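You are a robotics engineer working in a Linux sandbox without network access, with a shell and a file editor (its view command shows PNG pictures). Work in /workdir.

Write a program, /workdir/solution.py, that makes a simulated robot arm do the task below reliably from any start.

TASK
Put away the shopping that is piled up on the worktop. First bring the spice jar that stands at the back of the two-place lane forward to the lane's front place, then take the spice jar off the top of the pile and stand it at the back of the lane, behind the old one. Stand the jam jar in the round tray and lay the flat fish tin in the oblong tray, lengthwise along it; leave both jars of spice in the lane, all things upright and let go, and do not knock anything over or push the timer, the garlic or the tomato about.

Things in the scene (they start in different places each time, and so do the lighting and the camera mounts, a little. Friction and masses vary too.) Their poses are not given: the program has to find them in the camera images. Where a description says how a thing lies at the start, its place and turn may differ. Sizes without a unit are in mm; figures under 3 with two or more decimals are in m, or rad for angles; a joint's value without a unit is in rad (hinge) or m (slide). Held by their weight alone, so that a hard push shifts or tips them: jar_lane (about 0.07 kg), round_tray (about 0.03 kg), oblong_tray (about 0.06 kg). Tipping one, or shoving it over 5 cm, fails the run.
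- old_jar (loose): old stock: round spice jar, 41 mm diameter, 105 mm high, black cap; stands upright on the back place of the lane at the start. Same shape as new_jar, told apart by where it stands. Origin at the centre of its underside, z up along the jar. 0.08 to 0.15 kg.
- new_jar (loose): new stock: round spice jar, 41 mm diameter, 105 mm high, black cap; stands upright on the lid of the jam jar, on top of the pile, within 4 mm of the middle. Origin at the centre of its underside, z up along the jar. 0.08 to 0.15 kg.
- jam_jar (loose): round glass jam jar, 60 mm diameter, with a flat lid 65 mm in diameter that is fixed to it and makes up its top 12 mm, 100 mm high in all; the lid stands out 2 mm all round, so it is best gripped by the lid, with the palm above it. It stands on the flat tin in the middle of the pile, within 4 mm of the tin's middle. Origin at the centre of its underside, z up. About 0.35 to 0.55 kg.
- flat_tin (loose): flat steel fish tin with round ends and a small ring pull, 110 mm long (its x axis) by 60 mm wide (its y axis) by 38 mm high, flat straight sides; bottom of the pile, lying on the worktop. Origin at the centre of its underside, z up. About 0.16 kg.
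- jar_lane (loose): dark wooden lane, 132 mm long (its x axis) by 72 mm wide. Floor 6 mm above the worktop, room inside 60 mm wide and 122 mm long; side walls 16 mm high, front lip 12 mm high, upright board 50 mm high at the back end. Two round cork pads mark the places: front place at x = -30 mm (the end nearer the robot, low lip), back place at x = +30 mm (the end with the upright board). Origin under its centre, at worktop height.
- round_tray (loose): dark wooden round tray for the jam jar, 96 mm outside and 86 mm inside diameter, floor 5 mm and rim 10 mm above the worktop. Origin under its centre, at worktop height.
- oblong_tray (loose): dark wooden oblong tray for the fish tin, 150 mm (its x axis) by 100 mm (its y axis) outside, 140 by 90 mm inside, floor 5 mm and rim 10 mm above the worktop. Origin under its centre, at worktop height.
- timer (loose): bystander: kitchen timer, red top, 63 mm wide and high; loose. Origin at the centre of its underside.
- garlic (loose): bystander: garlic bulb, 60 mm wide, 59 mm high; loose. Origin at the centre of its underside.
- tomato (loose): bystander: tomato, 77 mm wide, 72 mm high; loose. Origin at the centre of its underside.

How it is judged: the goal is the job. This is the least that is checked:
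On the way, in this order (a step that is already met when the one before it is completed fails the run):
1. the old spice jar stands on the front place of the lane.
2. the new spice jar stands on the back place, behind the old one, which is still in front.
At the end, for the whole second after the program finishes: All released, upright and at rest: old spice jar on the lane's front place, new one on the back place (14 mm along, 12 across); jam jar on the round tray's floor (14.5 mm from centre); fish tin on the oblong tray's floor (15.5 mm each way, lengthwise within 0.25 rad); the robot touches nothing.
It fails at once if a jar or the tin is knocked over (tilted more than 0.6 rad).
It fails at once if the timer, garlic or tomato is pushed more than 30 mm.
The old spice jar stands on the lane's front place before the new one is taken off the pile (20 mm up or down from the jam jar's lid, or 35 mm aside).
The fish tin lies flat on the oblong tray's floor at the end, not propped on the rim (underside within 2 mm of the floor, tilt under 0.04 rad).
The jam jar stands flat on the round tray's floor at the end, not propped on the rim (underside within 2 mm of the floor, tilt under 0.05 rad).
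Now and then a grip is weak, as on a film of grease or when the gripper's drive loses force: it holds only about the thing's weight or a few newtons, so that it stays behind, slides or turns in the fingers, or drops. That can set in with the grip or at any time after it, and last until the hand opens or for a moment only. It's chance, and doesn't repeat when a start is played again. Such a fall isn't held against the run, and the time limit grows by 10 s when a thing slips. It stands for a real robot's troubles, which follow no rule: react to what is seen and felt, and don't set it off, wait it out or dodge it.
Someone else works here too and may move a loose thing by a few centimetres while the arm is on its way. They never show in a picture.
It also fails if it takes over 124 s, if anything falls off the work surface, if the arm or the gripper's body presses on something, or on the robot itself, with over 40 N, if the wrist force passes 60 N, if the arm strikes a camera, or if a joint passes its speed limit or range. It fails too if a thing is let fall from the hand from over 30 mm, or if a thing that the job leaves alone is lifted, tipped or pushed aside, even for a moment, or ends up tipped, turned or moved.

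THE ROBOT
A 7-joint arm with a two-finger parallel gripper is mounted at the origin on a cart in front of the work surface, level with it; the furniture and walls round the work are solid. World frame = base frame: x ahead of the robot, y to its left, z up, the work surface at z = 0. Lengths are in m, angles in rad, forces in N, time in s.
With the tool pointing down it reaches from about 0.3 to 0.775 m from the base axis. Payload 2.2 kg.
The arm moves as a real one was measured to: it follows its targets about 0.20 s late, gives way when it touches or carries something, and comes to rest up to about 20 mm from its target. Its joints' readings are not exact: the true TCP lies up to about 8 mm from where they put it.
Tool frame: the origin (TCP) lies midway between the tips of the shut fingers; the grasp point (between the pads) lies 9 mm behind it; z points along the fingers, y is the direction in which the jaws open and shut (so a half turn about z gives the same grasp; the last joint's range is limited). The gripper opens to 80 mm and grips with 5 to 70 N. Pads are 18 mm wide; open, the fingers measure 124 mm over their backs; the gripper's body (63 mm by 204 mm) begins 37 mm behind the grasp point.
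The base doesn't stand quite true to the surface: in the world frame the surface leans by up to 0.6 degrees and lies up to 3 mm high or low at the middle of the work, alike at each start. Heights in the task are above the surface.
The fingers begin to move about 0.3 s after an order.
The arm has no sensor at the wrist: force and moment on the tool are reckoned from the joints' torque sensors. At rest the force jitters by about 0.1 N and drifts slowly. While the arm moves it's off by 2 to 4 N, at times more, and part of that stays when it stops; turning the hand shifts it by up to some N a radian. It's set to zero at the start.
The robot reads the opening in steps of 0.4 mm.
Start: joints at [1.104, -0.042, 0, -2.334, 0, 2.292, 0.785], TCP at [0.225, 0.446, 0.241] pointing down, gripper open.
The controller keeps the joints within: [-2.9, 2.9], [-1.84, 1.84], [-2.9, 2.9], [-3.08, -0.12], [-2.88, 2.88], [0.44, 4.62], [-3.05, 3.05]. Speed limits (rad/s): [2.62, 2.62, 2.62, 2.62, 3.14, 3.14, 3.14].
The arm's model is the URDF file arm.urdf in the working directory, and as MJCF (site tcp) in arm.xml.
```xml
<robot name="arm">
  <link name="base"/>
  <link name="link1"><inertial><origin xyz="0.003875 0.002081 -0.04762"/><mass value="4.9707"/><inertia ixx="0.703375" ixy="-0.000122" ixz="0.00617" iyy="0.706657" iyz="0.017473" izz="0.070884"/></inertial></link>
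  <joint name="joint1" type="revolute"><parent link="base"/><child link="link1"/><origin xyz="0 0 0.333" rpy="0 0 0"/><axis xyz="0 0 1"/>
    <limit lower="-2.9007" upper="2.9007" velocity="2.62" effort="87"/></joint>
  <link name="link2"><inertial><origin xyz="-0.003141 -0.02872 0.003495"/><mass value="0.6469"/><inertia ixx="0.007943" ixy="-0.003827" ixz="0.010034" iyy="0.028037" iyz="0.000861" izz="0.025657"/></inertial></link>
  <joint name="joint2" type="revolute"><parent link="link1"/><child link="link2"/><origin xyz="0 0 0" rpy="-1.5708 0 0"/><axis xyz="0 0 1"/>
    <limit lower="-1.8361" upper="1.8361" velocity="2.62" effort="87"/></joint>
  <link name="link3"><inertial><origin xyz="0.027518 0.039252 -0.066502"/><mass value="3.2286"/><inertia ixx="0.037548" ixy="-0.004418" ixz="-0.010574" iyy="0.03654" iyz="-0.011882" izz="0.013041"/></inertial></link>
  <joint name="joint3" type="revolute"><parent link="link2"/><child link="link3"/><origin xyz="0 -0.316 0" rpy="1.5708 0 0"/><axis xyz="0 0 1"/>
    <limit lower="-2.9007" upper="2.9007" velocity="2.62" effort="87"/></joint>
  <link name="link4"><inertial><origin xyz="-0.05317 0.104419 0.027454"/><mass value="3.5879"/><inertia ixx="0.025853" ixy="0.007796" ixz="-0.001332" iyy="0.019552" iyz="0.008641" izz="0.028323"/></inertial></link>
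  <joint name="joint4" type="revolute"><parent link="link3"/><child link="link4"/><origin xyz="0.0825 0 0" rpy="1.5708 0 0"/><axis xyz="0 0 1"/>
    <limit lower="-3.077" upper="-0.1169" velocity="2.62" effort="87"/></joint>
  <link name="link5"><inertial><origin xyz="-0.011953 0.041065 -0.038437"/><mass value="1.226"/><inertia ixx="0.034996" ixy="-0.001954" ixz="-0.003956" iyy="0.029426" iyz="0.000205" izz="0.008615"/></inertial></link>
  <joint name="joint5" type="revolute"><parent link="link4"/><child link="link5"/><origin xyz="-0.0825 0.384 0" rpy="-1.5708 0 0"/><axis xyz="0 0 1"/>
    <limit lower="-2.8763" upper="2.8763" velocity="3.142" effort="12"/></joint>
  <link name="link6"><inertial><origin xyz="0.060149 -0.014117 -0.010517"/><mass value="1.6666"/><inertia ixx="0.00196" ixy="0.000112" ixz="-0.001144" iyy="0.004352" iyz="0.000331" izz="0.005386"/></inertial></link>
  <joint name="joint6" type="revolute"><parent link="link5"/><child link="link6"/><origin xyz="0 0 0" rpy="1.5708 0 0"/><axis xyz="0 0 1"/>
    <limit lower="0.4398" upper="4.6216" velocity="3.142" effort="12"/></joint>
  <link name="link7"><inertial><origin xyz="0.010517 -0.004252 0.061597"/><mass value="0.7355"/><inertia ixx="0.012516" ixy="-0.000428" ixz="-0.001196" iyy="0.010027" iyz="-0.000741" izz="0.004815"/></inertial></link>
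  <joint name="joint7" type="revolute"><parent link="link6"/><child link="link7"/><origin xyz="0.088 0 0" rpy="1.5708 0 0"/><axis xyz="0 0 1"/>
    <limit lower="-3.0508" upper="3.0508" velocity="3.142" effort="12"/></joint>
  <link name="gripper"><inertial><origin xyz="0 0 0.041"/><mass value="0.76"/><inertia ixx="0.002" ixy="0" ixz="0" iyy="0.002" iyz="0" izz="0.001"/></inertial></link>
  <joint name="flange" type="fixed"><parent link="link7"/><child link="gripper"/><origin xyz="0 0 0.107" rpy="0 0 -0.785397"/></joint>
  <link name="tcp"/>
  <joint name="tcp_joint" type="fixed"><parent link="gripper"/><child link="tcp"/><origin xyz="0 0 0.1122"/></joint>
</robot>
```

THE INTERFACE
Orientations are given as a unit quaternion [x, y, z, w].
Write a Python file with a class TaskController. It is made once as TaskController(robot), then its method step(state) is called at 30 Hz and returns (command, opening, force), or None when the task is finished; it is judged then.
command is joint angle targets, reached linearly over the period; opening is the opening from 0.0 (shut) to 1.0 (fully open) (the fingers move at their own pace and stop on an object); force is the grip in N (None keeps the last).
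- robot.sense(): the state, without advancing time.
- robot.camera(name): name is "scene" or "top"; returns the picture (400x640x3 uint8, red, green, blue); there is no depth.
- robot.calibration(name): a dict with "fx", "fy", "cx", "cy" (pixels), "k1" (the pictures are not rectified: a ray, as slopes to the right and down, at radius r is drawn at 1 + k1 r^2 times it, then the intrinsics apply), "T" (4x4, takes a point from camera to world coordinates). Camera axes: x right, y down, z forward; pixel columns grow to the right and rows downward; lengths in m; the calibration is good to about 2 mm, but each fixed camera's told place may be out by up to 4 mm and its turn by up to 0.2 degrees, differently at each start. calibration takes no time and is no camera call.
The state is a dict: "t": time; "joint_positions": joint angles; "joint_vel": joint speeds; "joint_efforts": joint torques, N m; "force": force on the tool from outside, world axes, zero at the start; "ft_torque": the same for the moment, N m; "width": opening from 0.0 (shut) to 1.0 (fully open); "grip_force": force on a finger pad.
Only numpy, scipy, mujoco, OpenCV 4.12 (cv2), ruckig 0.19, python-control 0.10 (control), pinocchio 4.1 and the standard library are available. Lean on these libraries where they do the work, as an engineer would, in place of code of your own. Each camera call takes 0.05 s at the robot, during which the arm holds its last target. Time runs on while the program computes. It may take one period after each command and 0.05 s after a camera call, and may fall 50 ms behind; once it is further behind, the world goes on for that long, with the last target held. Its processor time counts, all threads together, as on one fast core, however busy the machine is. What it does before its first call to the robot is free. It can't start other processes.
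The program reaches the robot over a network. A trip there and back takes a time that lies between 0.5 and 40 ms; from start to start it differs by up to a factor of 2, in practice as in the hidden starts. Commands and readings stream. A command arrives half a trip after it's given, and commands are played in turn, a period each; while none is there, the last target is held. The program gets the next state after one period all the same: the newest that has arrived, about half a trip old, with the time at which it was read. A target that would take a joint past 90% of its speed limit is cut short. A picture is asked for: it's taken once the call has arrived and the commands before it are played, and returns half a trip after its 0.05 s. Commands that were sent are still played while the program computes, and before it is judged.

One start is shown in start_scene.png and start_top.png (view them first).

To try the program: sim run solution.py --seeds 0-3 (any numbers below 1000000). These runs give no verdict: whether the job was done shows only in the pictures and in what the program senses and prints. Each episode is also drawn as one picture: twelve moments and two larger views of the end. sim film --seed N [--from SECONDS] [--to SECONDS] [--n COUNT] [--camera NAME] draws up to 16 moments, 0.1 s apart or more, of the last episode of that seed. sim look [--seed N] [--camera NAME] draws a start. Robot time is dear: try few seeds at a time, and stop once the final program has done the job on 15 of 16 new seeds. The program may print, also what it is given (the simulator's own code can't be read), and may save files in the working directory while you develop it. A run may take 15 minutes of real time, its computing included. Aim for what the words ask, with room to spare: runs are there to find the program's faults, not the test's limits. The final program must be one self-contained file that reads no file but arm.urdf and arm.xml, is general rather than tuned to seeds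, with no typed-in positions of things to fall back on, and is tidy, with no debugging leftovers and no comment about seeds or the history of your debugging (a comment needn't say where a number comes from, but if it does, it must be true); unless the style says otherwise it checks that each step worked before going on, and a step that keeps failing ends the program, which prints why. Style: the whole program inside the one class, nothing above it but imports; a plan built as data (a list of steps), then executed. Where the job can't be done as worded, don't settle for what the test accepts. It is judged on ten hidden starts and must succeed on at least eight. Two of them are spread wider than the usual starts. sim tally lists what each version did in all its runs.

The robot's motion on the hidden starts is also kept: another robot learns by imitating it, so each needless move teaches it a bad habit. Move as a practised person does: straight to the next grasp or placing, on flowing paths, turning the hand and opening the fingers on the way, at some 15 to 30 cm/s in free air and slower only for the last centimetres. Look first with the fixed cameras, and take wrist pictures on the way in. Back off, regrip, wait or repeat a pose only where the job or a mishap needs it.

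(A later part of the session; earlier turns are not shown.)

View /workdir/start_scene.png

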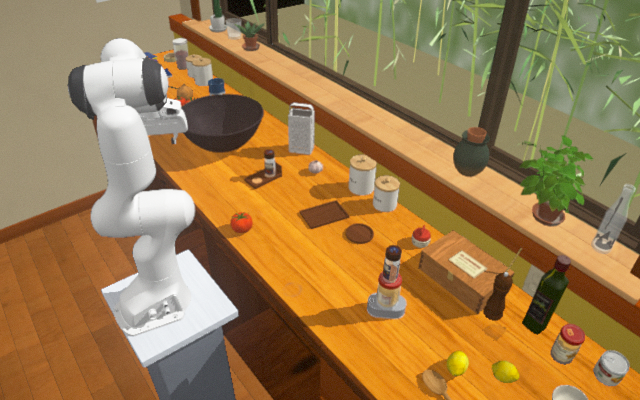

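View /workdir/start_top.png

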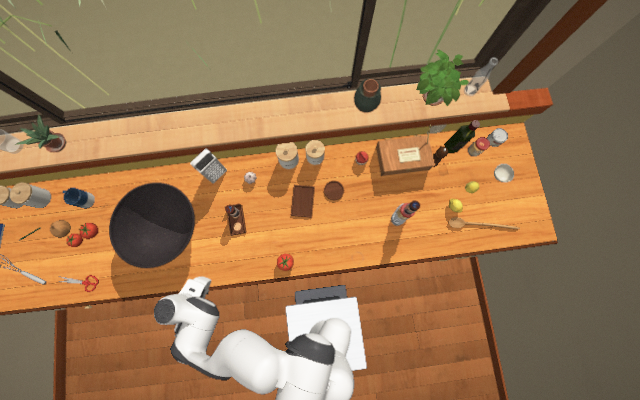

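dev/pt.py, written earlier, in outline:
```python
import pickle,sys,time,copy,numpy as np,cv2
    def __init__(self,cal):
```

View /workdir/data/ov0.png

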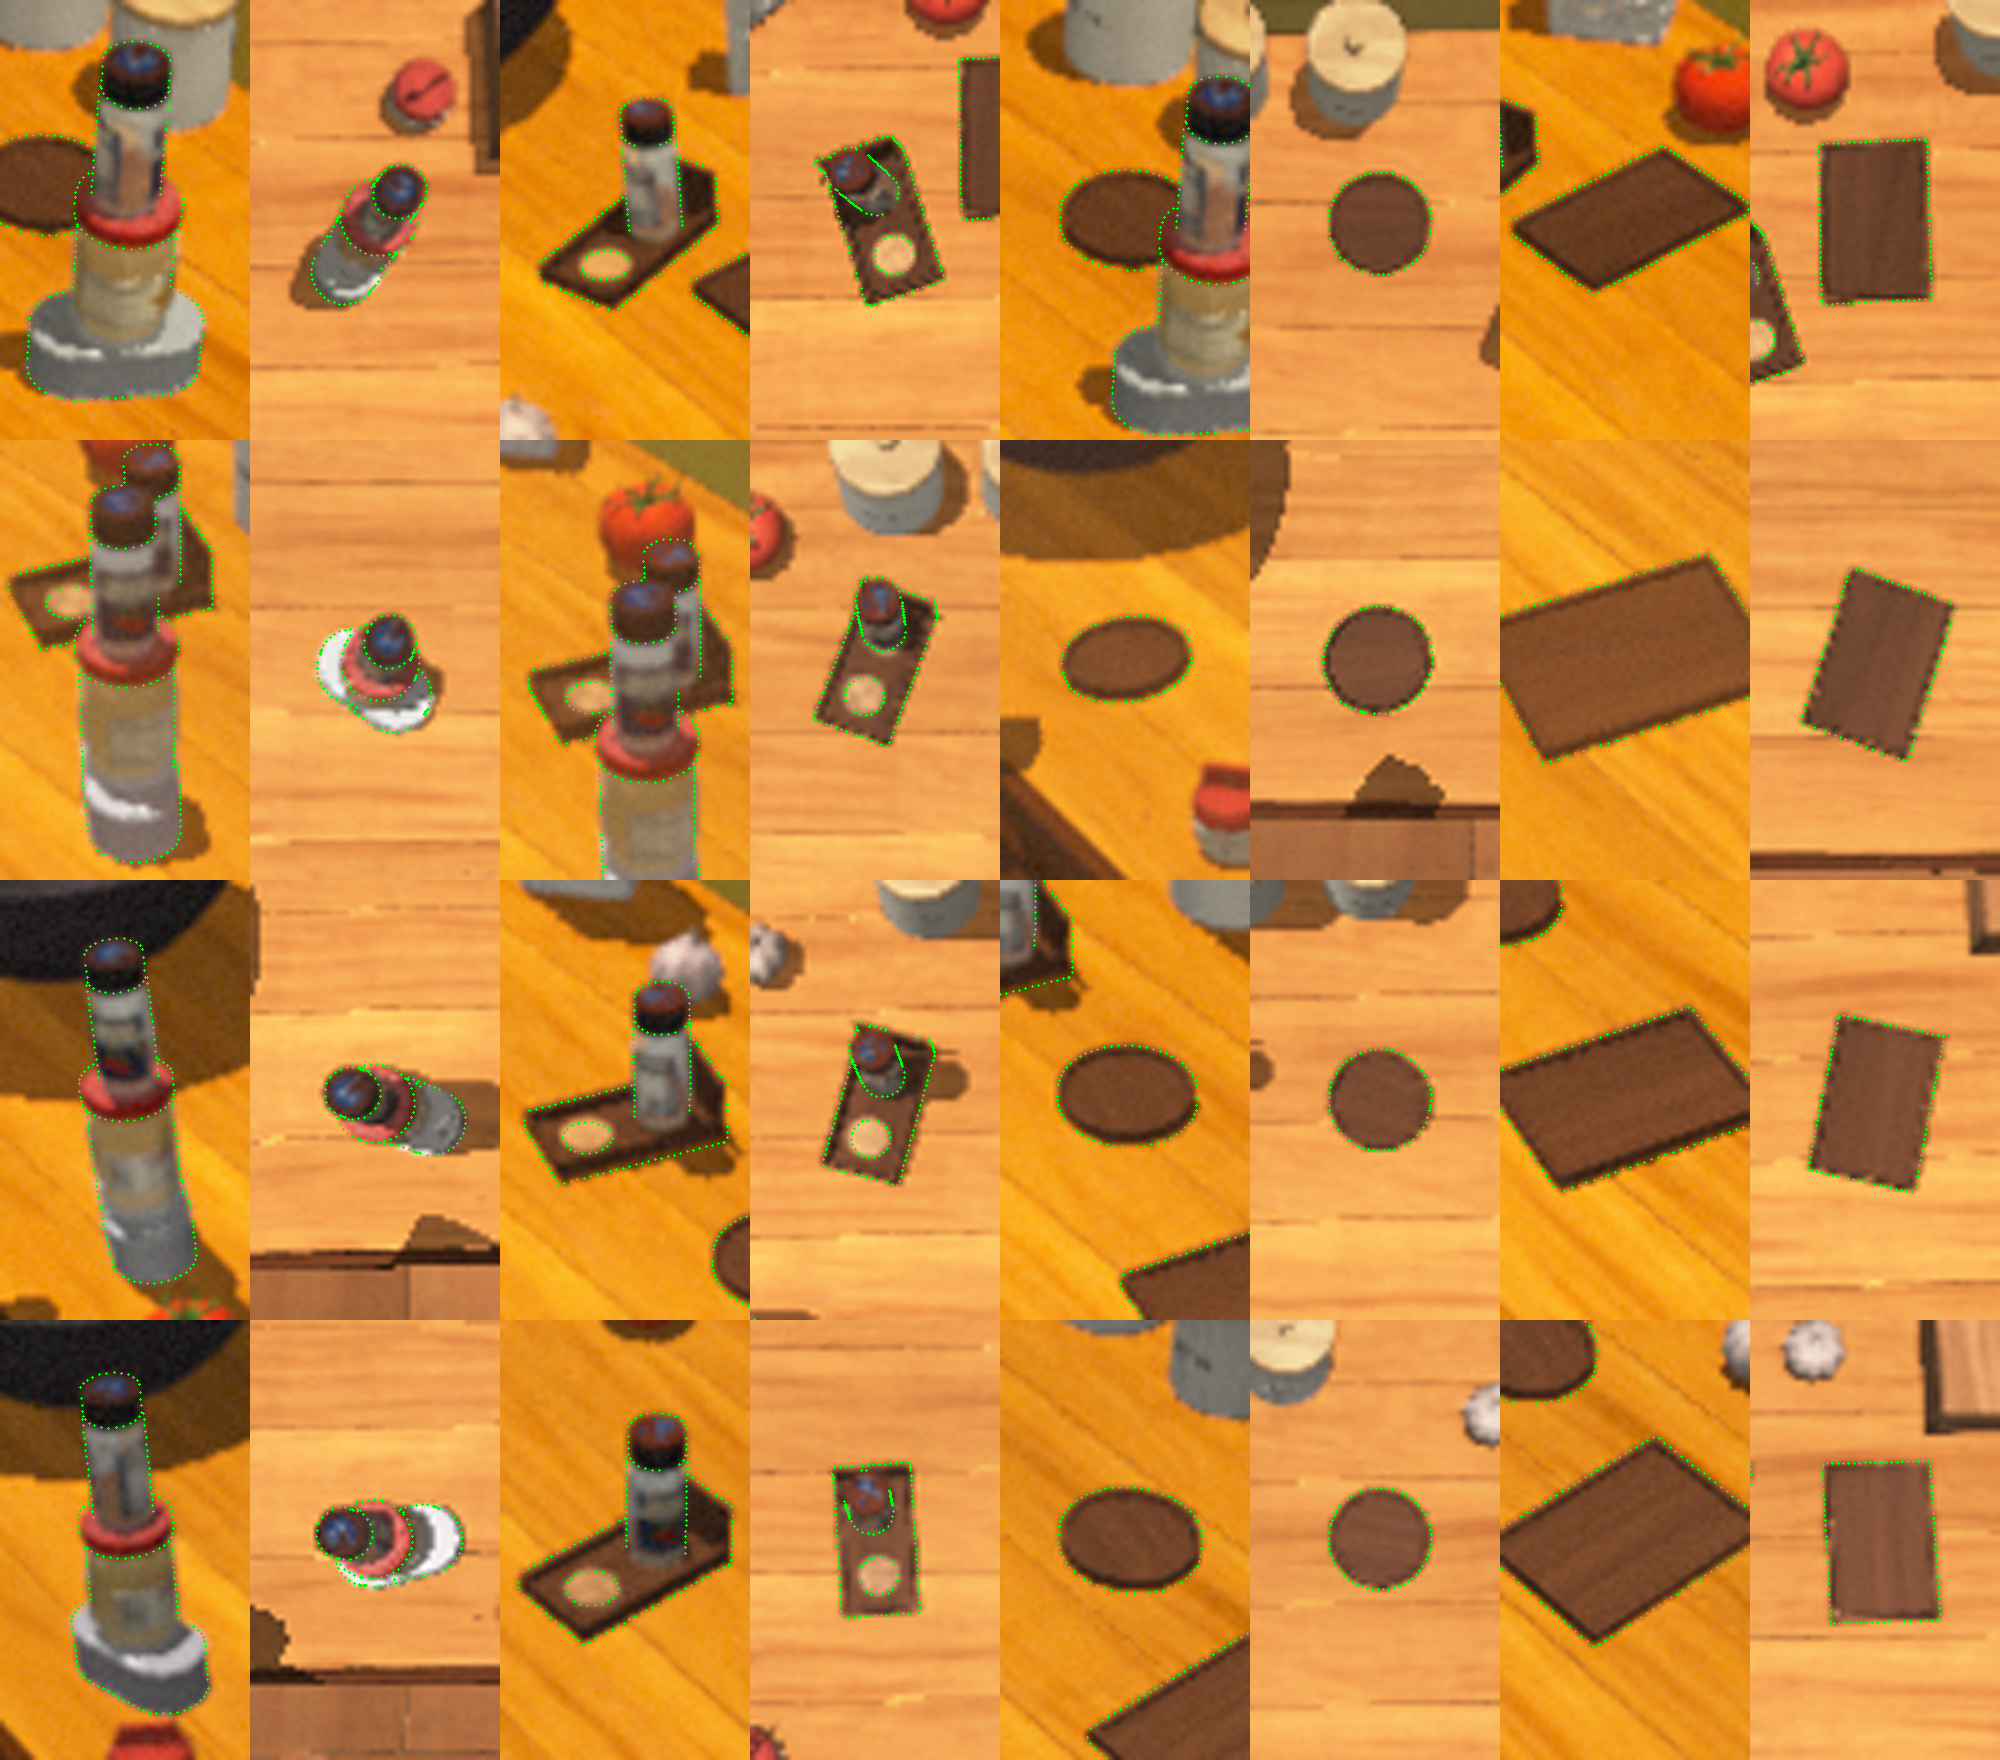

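```bash
cd /workdir; cat > dev/shape.py <<'E'
import sys;sys.path.insert(0,'dev')
from pt import *
acc={}
for k in range(16):
    d=pickle.load(open(f'data/cap{k}.pkl','rb'));c=TaskController({n:d['c'+n] for n in('scene','top')})
    V=[c._view(n,d[n][0],d['s']['joint_positions'],.08) for n in c.CAMERAS];c._survey(V)
    for v in V:
      for n,p in c.poses.items():
        o=c._outline(v,c.SHAPES[n],p,c._others(v,[n]));m,w=c._edges(v,o,1.5)
        z=(o['points']-p[:3,3])@p[:3,2]
        for part in c.SHAPES[n]:
            s=o['colour']==part[7]
            top=abs(z-part[6])<1e-4;bot=abs(z-part[5])<1e-4;mid=~top&~bot&(z>part[5])&(z<part[6])
            for nm,t in(('top',top),('bot',bot),('L',mid&(o['normal'][:,0]<0)),('R',mid&(o['normal'][:,0]>0))):
                t=t&s
                if t.any():acc.setdefault((n,part[6],v['camera'],nm),[]).append(np.c_[m[t],w[t],o['length'][t]/.49])
for k in sorted(acc):
    a=np.vstack(acc[k]);mu=np.average(a[:,0],weights=a[:,1]+1e-9);print(k,round(a[:,2].sum()*.49/16),'mean %.2f sd %.2f w %.2f'%(mu,np.sqrt(np.average((a[:,0]-mu)**2,weights=a[:,1]+1e-9)),a[:,1].sum()/a[:,2].sum()))
E
OMP_NUM_THREADS=1 python dev/shape.py
cat > dev/hand.py <<'E'
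import sys;sys.path.insert(0,'dev')
from pt import *
log,pics,cal=pickle.load(open('data/id0.pkl','rb'));c=TaskController(cal)
P=pics[0];c._survey([c._view(n,P[n],P['s']['joint_positions'],.08) for n in c.CAMERAS])
out=[]
for P in pics[1:]:
    q=P['s']['joint_positions'];w=P['s']['width']*.08;V=[c._view(n,P[n],q,w) for n in c.CAMERAS];H=c._hand(q)
    f=[c._outline(V[0],c.FINGERTIP,H@c._pose((0,s*(w/2+.006),0)),V[0]['arm'][:-2]) for s in(-1,1)]
    D=H@c._pose((0,0,c.WRIST_DISC_HEIGHT))
    out.append(np.hstack([draw(c,V[0],P['scene'],[],S=8,box=(25,32),centre=H[:3,3]+[0,0,.02],extra=f),draw(c,V[1],P['top'],[],S=8,box=(25,25),centre=D[:3,3],extra=[c._outline(V[1],c.WRIST_DISC,D,[])])]))
cv2.imwrite('data/z.png',np.vstack([np.hstack(out[i:i+2]) for i in range(0,8,2)])[...,::-1])
E
python dev/hand.py
```

View /workdir/data/z.png

```text
('flat_tin', 0.038, 'scene', 'L') 7 mean 0.12 sd 0.29 w 0.85
('flat_tin', 0.038, 'scene', 'R') 8 mean 0.03 sd 0.29 w 0.87
('flat_tin', 0.038, 'scene', 'bot') 36 mean 0.18 sd 0.21 w 0.88
('flat_tin', 0.038, 'scene', 'top') 15 mean 0.34 sd 0.24 w 0.76
('flat_tin', 0.038, 'top', 'L') 2 mean 0.20 sd 0.18 w 0.87
('flat_tin', 0.038, 'top', 'R') 2 mean 0.30 sd 0.18 w 0.82
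('flat_tin', 0.038, 'top', 'bot') 27 mean -0.00 sd 0.24 w 0.91
('flat_tin', 0.038, 'top', 'top') 14 mean 0.19 sd 0.22 w 0.86
('jam_jar', 0.088, 'scene', 'L') 13 mean 0.60 sd 0.38 w 0.51
('jam_jar', 0.088, 'scene', 'R') 15 mean 0.48 sd 0.42 w 0.58
('jam_jar', 0.088, 'scene', 'bot') 1 mean 0.63 sd 0.43 w 0.49
('jam_jar', 0.088, 'top', 'L') 1 mean 0.34 sd 0.30 w 0.60
('jam_jar', 0.088, 'top', 'R') 1 mean 0.81 sd 0.39 w 0.32
('jam_jar', 0.088, 'top', 'bot') 4 mean 0.72 sd 0.47 w 0.43
('jam_jar', 0.1, 'scene', 'L') 2 mean -0.19 sd 0.23 w 0.83
('jam_jar', 0.1, 'scene', 'R') 2 mean -0.25 sd 0.24 w 0.74
('jam_jar', 0.1, 'scene', 'bot') 25 mean -0.55 sd 0.23 w 0.61
('jam_jar', 0.1, 'scene', 'top') 13 mean -0.29 sd 0.25 w 0.64
('jam_jar', 0.1, 'top', 'L') 1 mean -0.17 sd 0.16 w 0.78
('jam_jar', 0.1, 'top', 'R') 1 mean -0.01 sd 0.21 w 0.91
('jam_jar', 0.1, 'top', 'bot') 22 mean -0.10 sd 0.22 w 0.89
('jam_jar', 0.1, 'top', 'top') 14 mean -0.15 sd 0.23 w 0.73
('jar_lane', 0.0065, 'scene', 'bot') 13 mean 0.23 sd 0.31 w 0.79
('jar_lane', 0.0065, 'scene', 'top') 13 mean 0.57 sd 0.26 w 0.59
('jar_lane', 0.0065, 'top', 'bot') 11 mean 0.12 sd 0.25 w 0.88
('jar_lane', 0.0065, 'top', 'top') 12 mean 0.40 sd 0.23 w 0.72
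('jar_lane', 0.015, 'scene', 'L') 2 mean -0.41 sd 0.21 w 0.72
('jar_lane', 0.015, 'scene', 'R') 5 mean -0.21 sd 0.29 w 0.81
('jar_lane', 0.015, 'scene', 'bot') 49 mean -0.44 sd 0.27 w 0.68
('jar_lane', 0.015, 'scene', 'top') 23 mean -0.56 sd 0.27 w 0.59
('jar_lane', 0.015, 'top', 'L') 0 mean -0.36 sd 0.29 w 0.72
('jar_lane', 0.015, 'top', 'R') 1 mean -0.25 sd 0.28 w 0.80
('jar_lane', 0.015, 'top', 'bot') 41 mean -0.08 sd 0.26 w 0.88
('jar_lane', 0.015, 'top', 'top') 28 mean -0.18 sd 0.26 w 0.85
('jar_lane', 0.05, 'scene', 'L') 25 mean -0.54 sd 0.27 w 0.61
('jar_lane', 0.05, 'scene', 'R') 11 mean -0.32 sd 0.27 w 0.76
('jar_lane', 0.05, 'scene', 'bot') 49 mean -0.44 sd 0.27 w 0.68
('jar_lane', 0.05, 'scene', 'top') 11 mean -0.64 sd 0.33 w 0.51
('jar_lane', 0.05, 'top', 'L') 23 mean -0.18 sd 0.28 w 0.84
('jar_lane', 0.05, 'top', 'R') 9 mean -0.22 sd 0.23 w 0.84
('jar_lane', 0.05, 'top', 'bot') 41 mean -0.08 sd 0.26 w 0.88
('jar_lane', 0.05, 'top', 'top') 15 mean -0.38 sd 0.29 w 0.70
('new_jar', 0.082, 'scene', 'L') 19 mean 0.02 sd 0.35 w 0.66
('new_jar', 0.082, 'scene', 'R') 19 mean 0.05 sd 0.34 w 0.65
('new_jar', 0.082, 'scene', 'top') 2 mean -0.22 sd 0.34 w 0.54
('new_jar', 0.082, 'top', 'L') 2 mean 0.18 sd 0.28 w 0.63
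('new_jar', 0.082, 'top', 'R') 3 mean -0.08 sd 0.30 w 0.59
('new_jar', 0.082, 'top', 'top') 2 mean -0.34 sd 0.62 w 0.37
('new_jar', 0.105, 'scene', 'L') 4 mean -0.05 sd 0.30 w 0.77
('new_jar', 0.105, 'scene', 'R') 4 mean -0.02 sd 0.28 w 0.83
('new_jar', 0.105, 'scene', 'bot') 15 mean 0.00 sd 0.23 w 0.91
('new_jar', 0.105, 'scene', 'top') 15 mean -0.22 sd 0.24 w 0.67
('new_jar', 0.105, 'top', 'L') 1 mean 0.17 sd 0.20 w 0.89
('new_jar', 0.105, 'top', 'R') 1 mean -0.05 sd 0.22 w 0.92
('new_jar', 0.105, 'top', 'bot') 14 mean -0.00 sd 0.27 w 0.87
('new_jar', 0.105, 'top', 'top') 16 mean -0.10 sd 0.25 w 0.88
('oblong_tray', 0.01, 'scene', 'L') 1 mean -0.28 sd 0.23 w 0.81
('oblong_tray', 0.01, 'scene', 'R') 1 mean -0.22 sd 0.24 w 0.84
('oblong_tray', 0.01, 'scene', 'bot') 64 mean -0.35 sd 0.20 w 0.78
('oblong_tray', 0.01, 'scene', 'top') 64 mean -0.36 sd 0.19 w 0.77
('oblong_tray', 0.01, 'top', 'L') 0 mean -0.15 sd 0.35 w 0.79
('oblong_tray', 0.01, 'top', 'R') 0 mean -0.27 sd 0.21 w 0.83
('oblong_tray', 0.01, 'top', 'bot') 50 mean -0.09 sd 0.25 w 0.89
('oblong_tray', 0.01, 'top', 'top') 57 mean -0.13 sd 0.23 w 0.89
('old_jar', 0.082, 'scene', 'L') 17 mean 0.17 sd 0.28 w 0.81
('old_jar', 0.082, 'scene', 'R') 17 mean 0.24 sd 0.39 w 0.69
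('old_jar', 0.082, 'scene', 'bot') 1 mean -0.07 sd 0.27 w 0.71
('old_jar', 0.082, 'scene', 'top') 2 mean -0.31 sd 0.43 w 0.57
('old_jar', 0.082, 'top', 'L') 4 mean 0.26 sd 0.49 w 0.45
('old_jar', 0.082, 'top', 'R') 4 mean 0.27 sd 0.45 w 0.51
('old_jar', 0.082, 'top', 'bot') 12 mean -0.20 sd 0.30 w 0.63
('old_jar', 0.082, 'top', 'top') 2 mean -1.22 sd 1.19 w 0.12
('old_jar', 0.105, 'scene', 'L') 4 mean -0.00 sd 0.22 w 0.89
('old_jar', 0.105, 'scene', 'R') 3 mean -0.11 sd 0.27 w 0.85
('old_jar', 0.105, 'scene', 'bot') 11 mean -0.03 sd 0.25 w 0.90
('old_jar', 0.105, 'scene', 'top') 14 mean -0.21 sd 0.26 w 0.73
('old_jar', 0.105, 'top', 'L') 0 mean 0.38 sd 0.31 w 0.70
('old_jar', 0.105, 'top', 'R') 0 mean 0.96 sd 0.00 w 0.38
('old_jar', 0.105, 'top', 'bot') 0 mean 1.09 sd 0.33 w 0.30
('old_jar', 0.105, 'top', 'top') 8 mean 0.05 sd 0.33 w 0.83
('round_tray', 0.01, 'scene', 'L') 1 mean -0.13 sd 0.20 w 0.91
('round_tray', 0.01, 'scene', 'R') 1 mean -0.11 sd 0.26 w 0.88
('round_tray', 0.01, 'scene', 'bot') 34 mean -0.41 sd 0.25 w 0.71
('round_tray', 0.01, 'scene', 'top') 35 mean -0.41 sd 0.20 w 0.73
('round_tray', 0.01, 'top', 'L') 0 mean -0.09 sd 0.22 w 0.91
('round_tray', 0.01, 'top', 'R') 0 mean -0.18 sd 0.17 w 0.90
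('round_tray', 0.01, 'top', 'bot') 29 mean -0.13 sd 0.22 w 0.90
('round_tray', 0.01, 'top', 'top') 35 mean -0.19 sd 0.18 w 0.89
```

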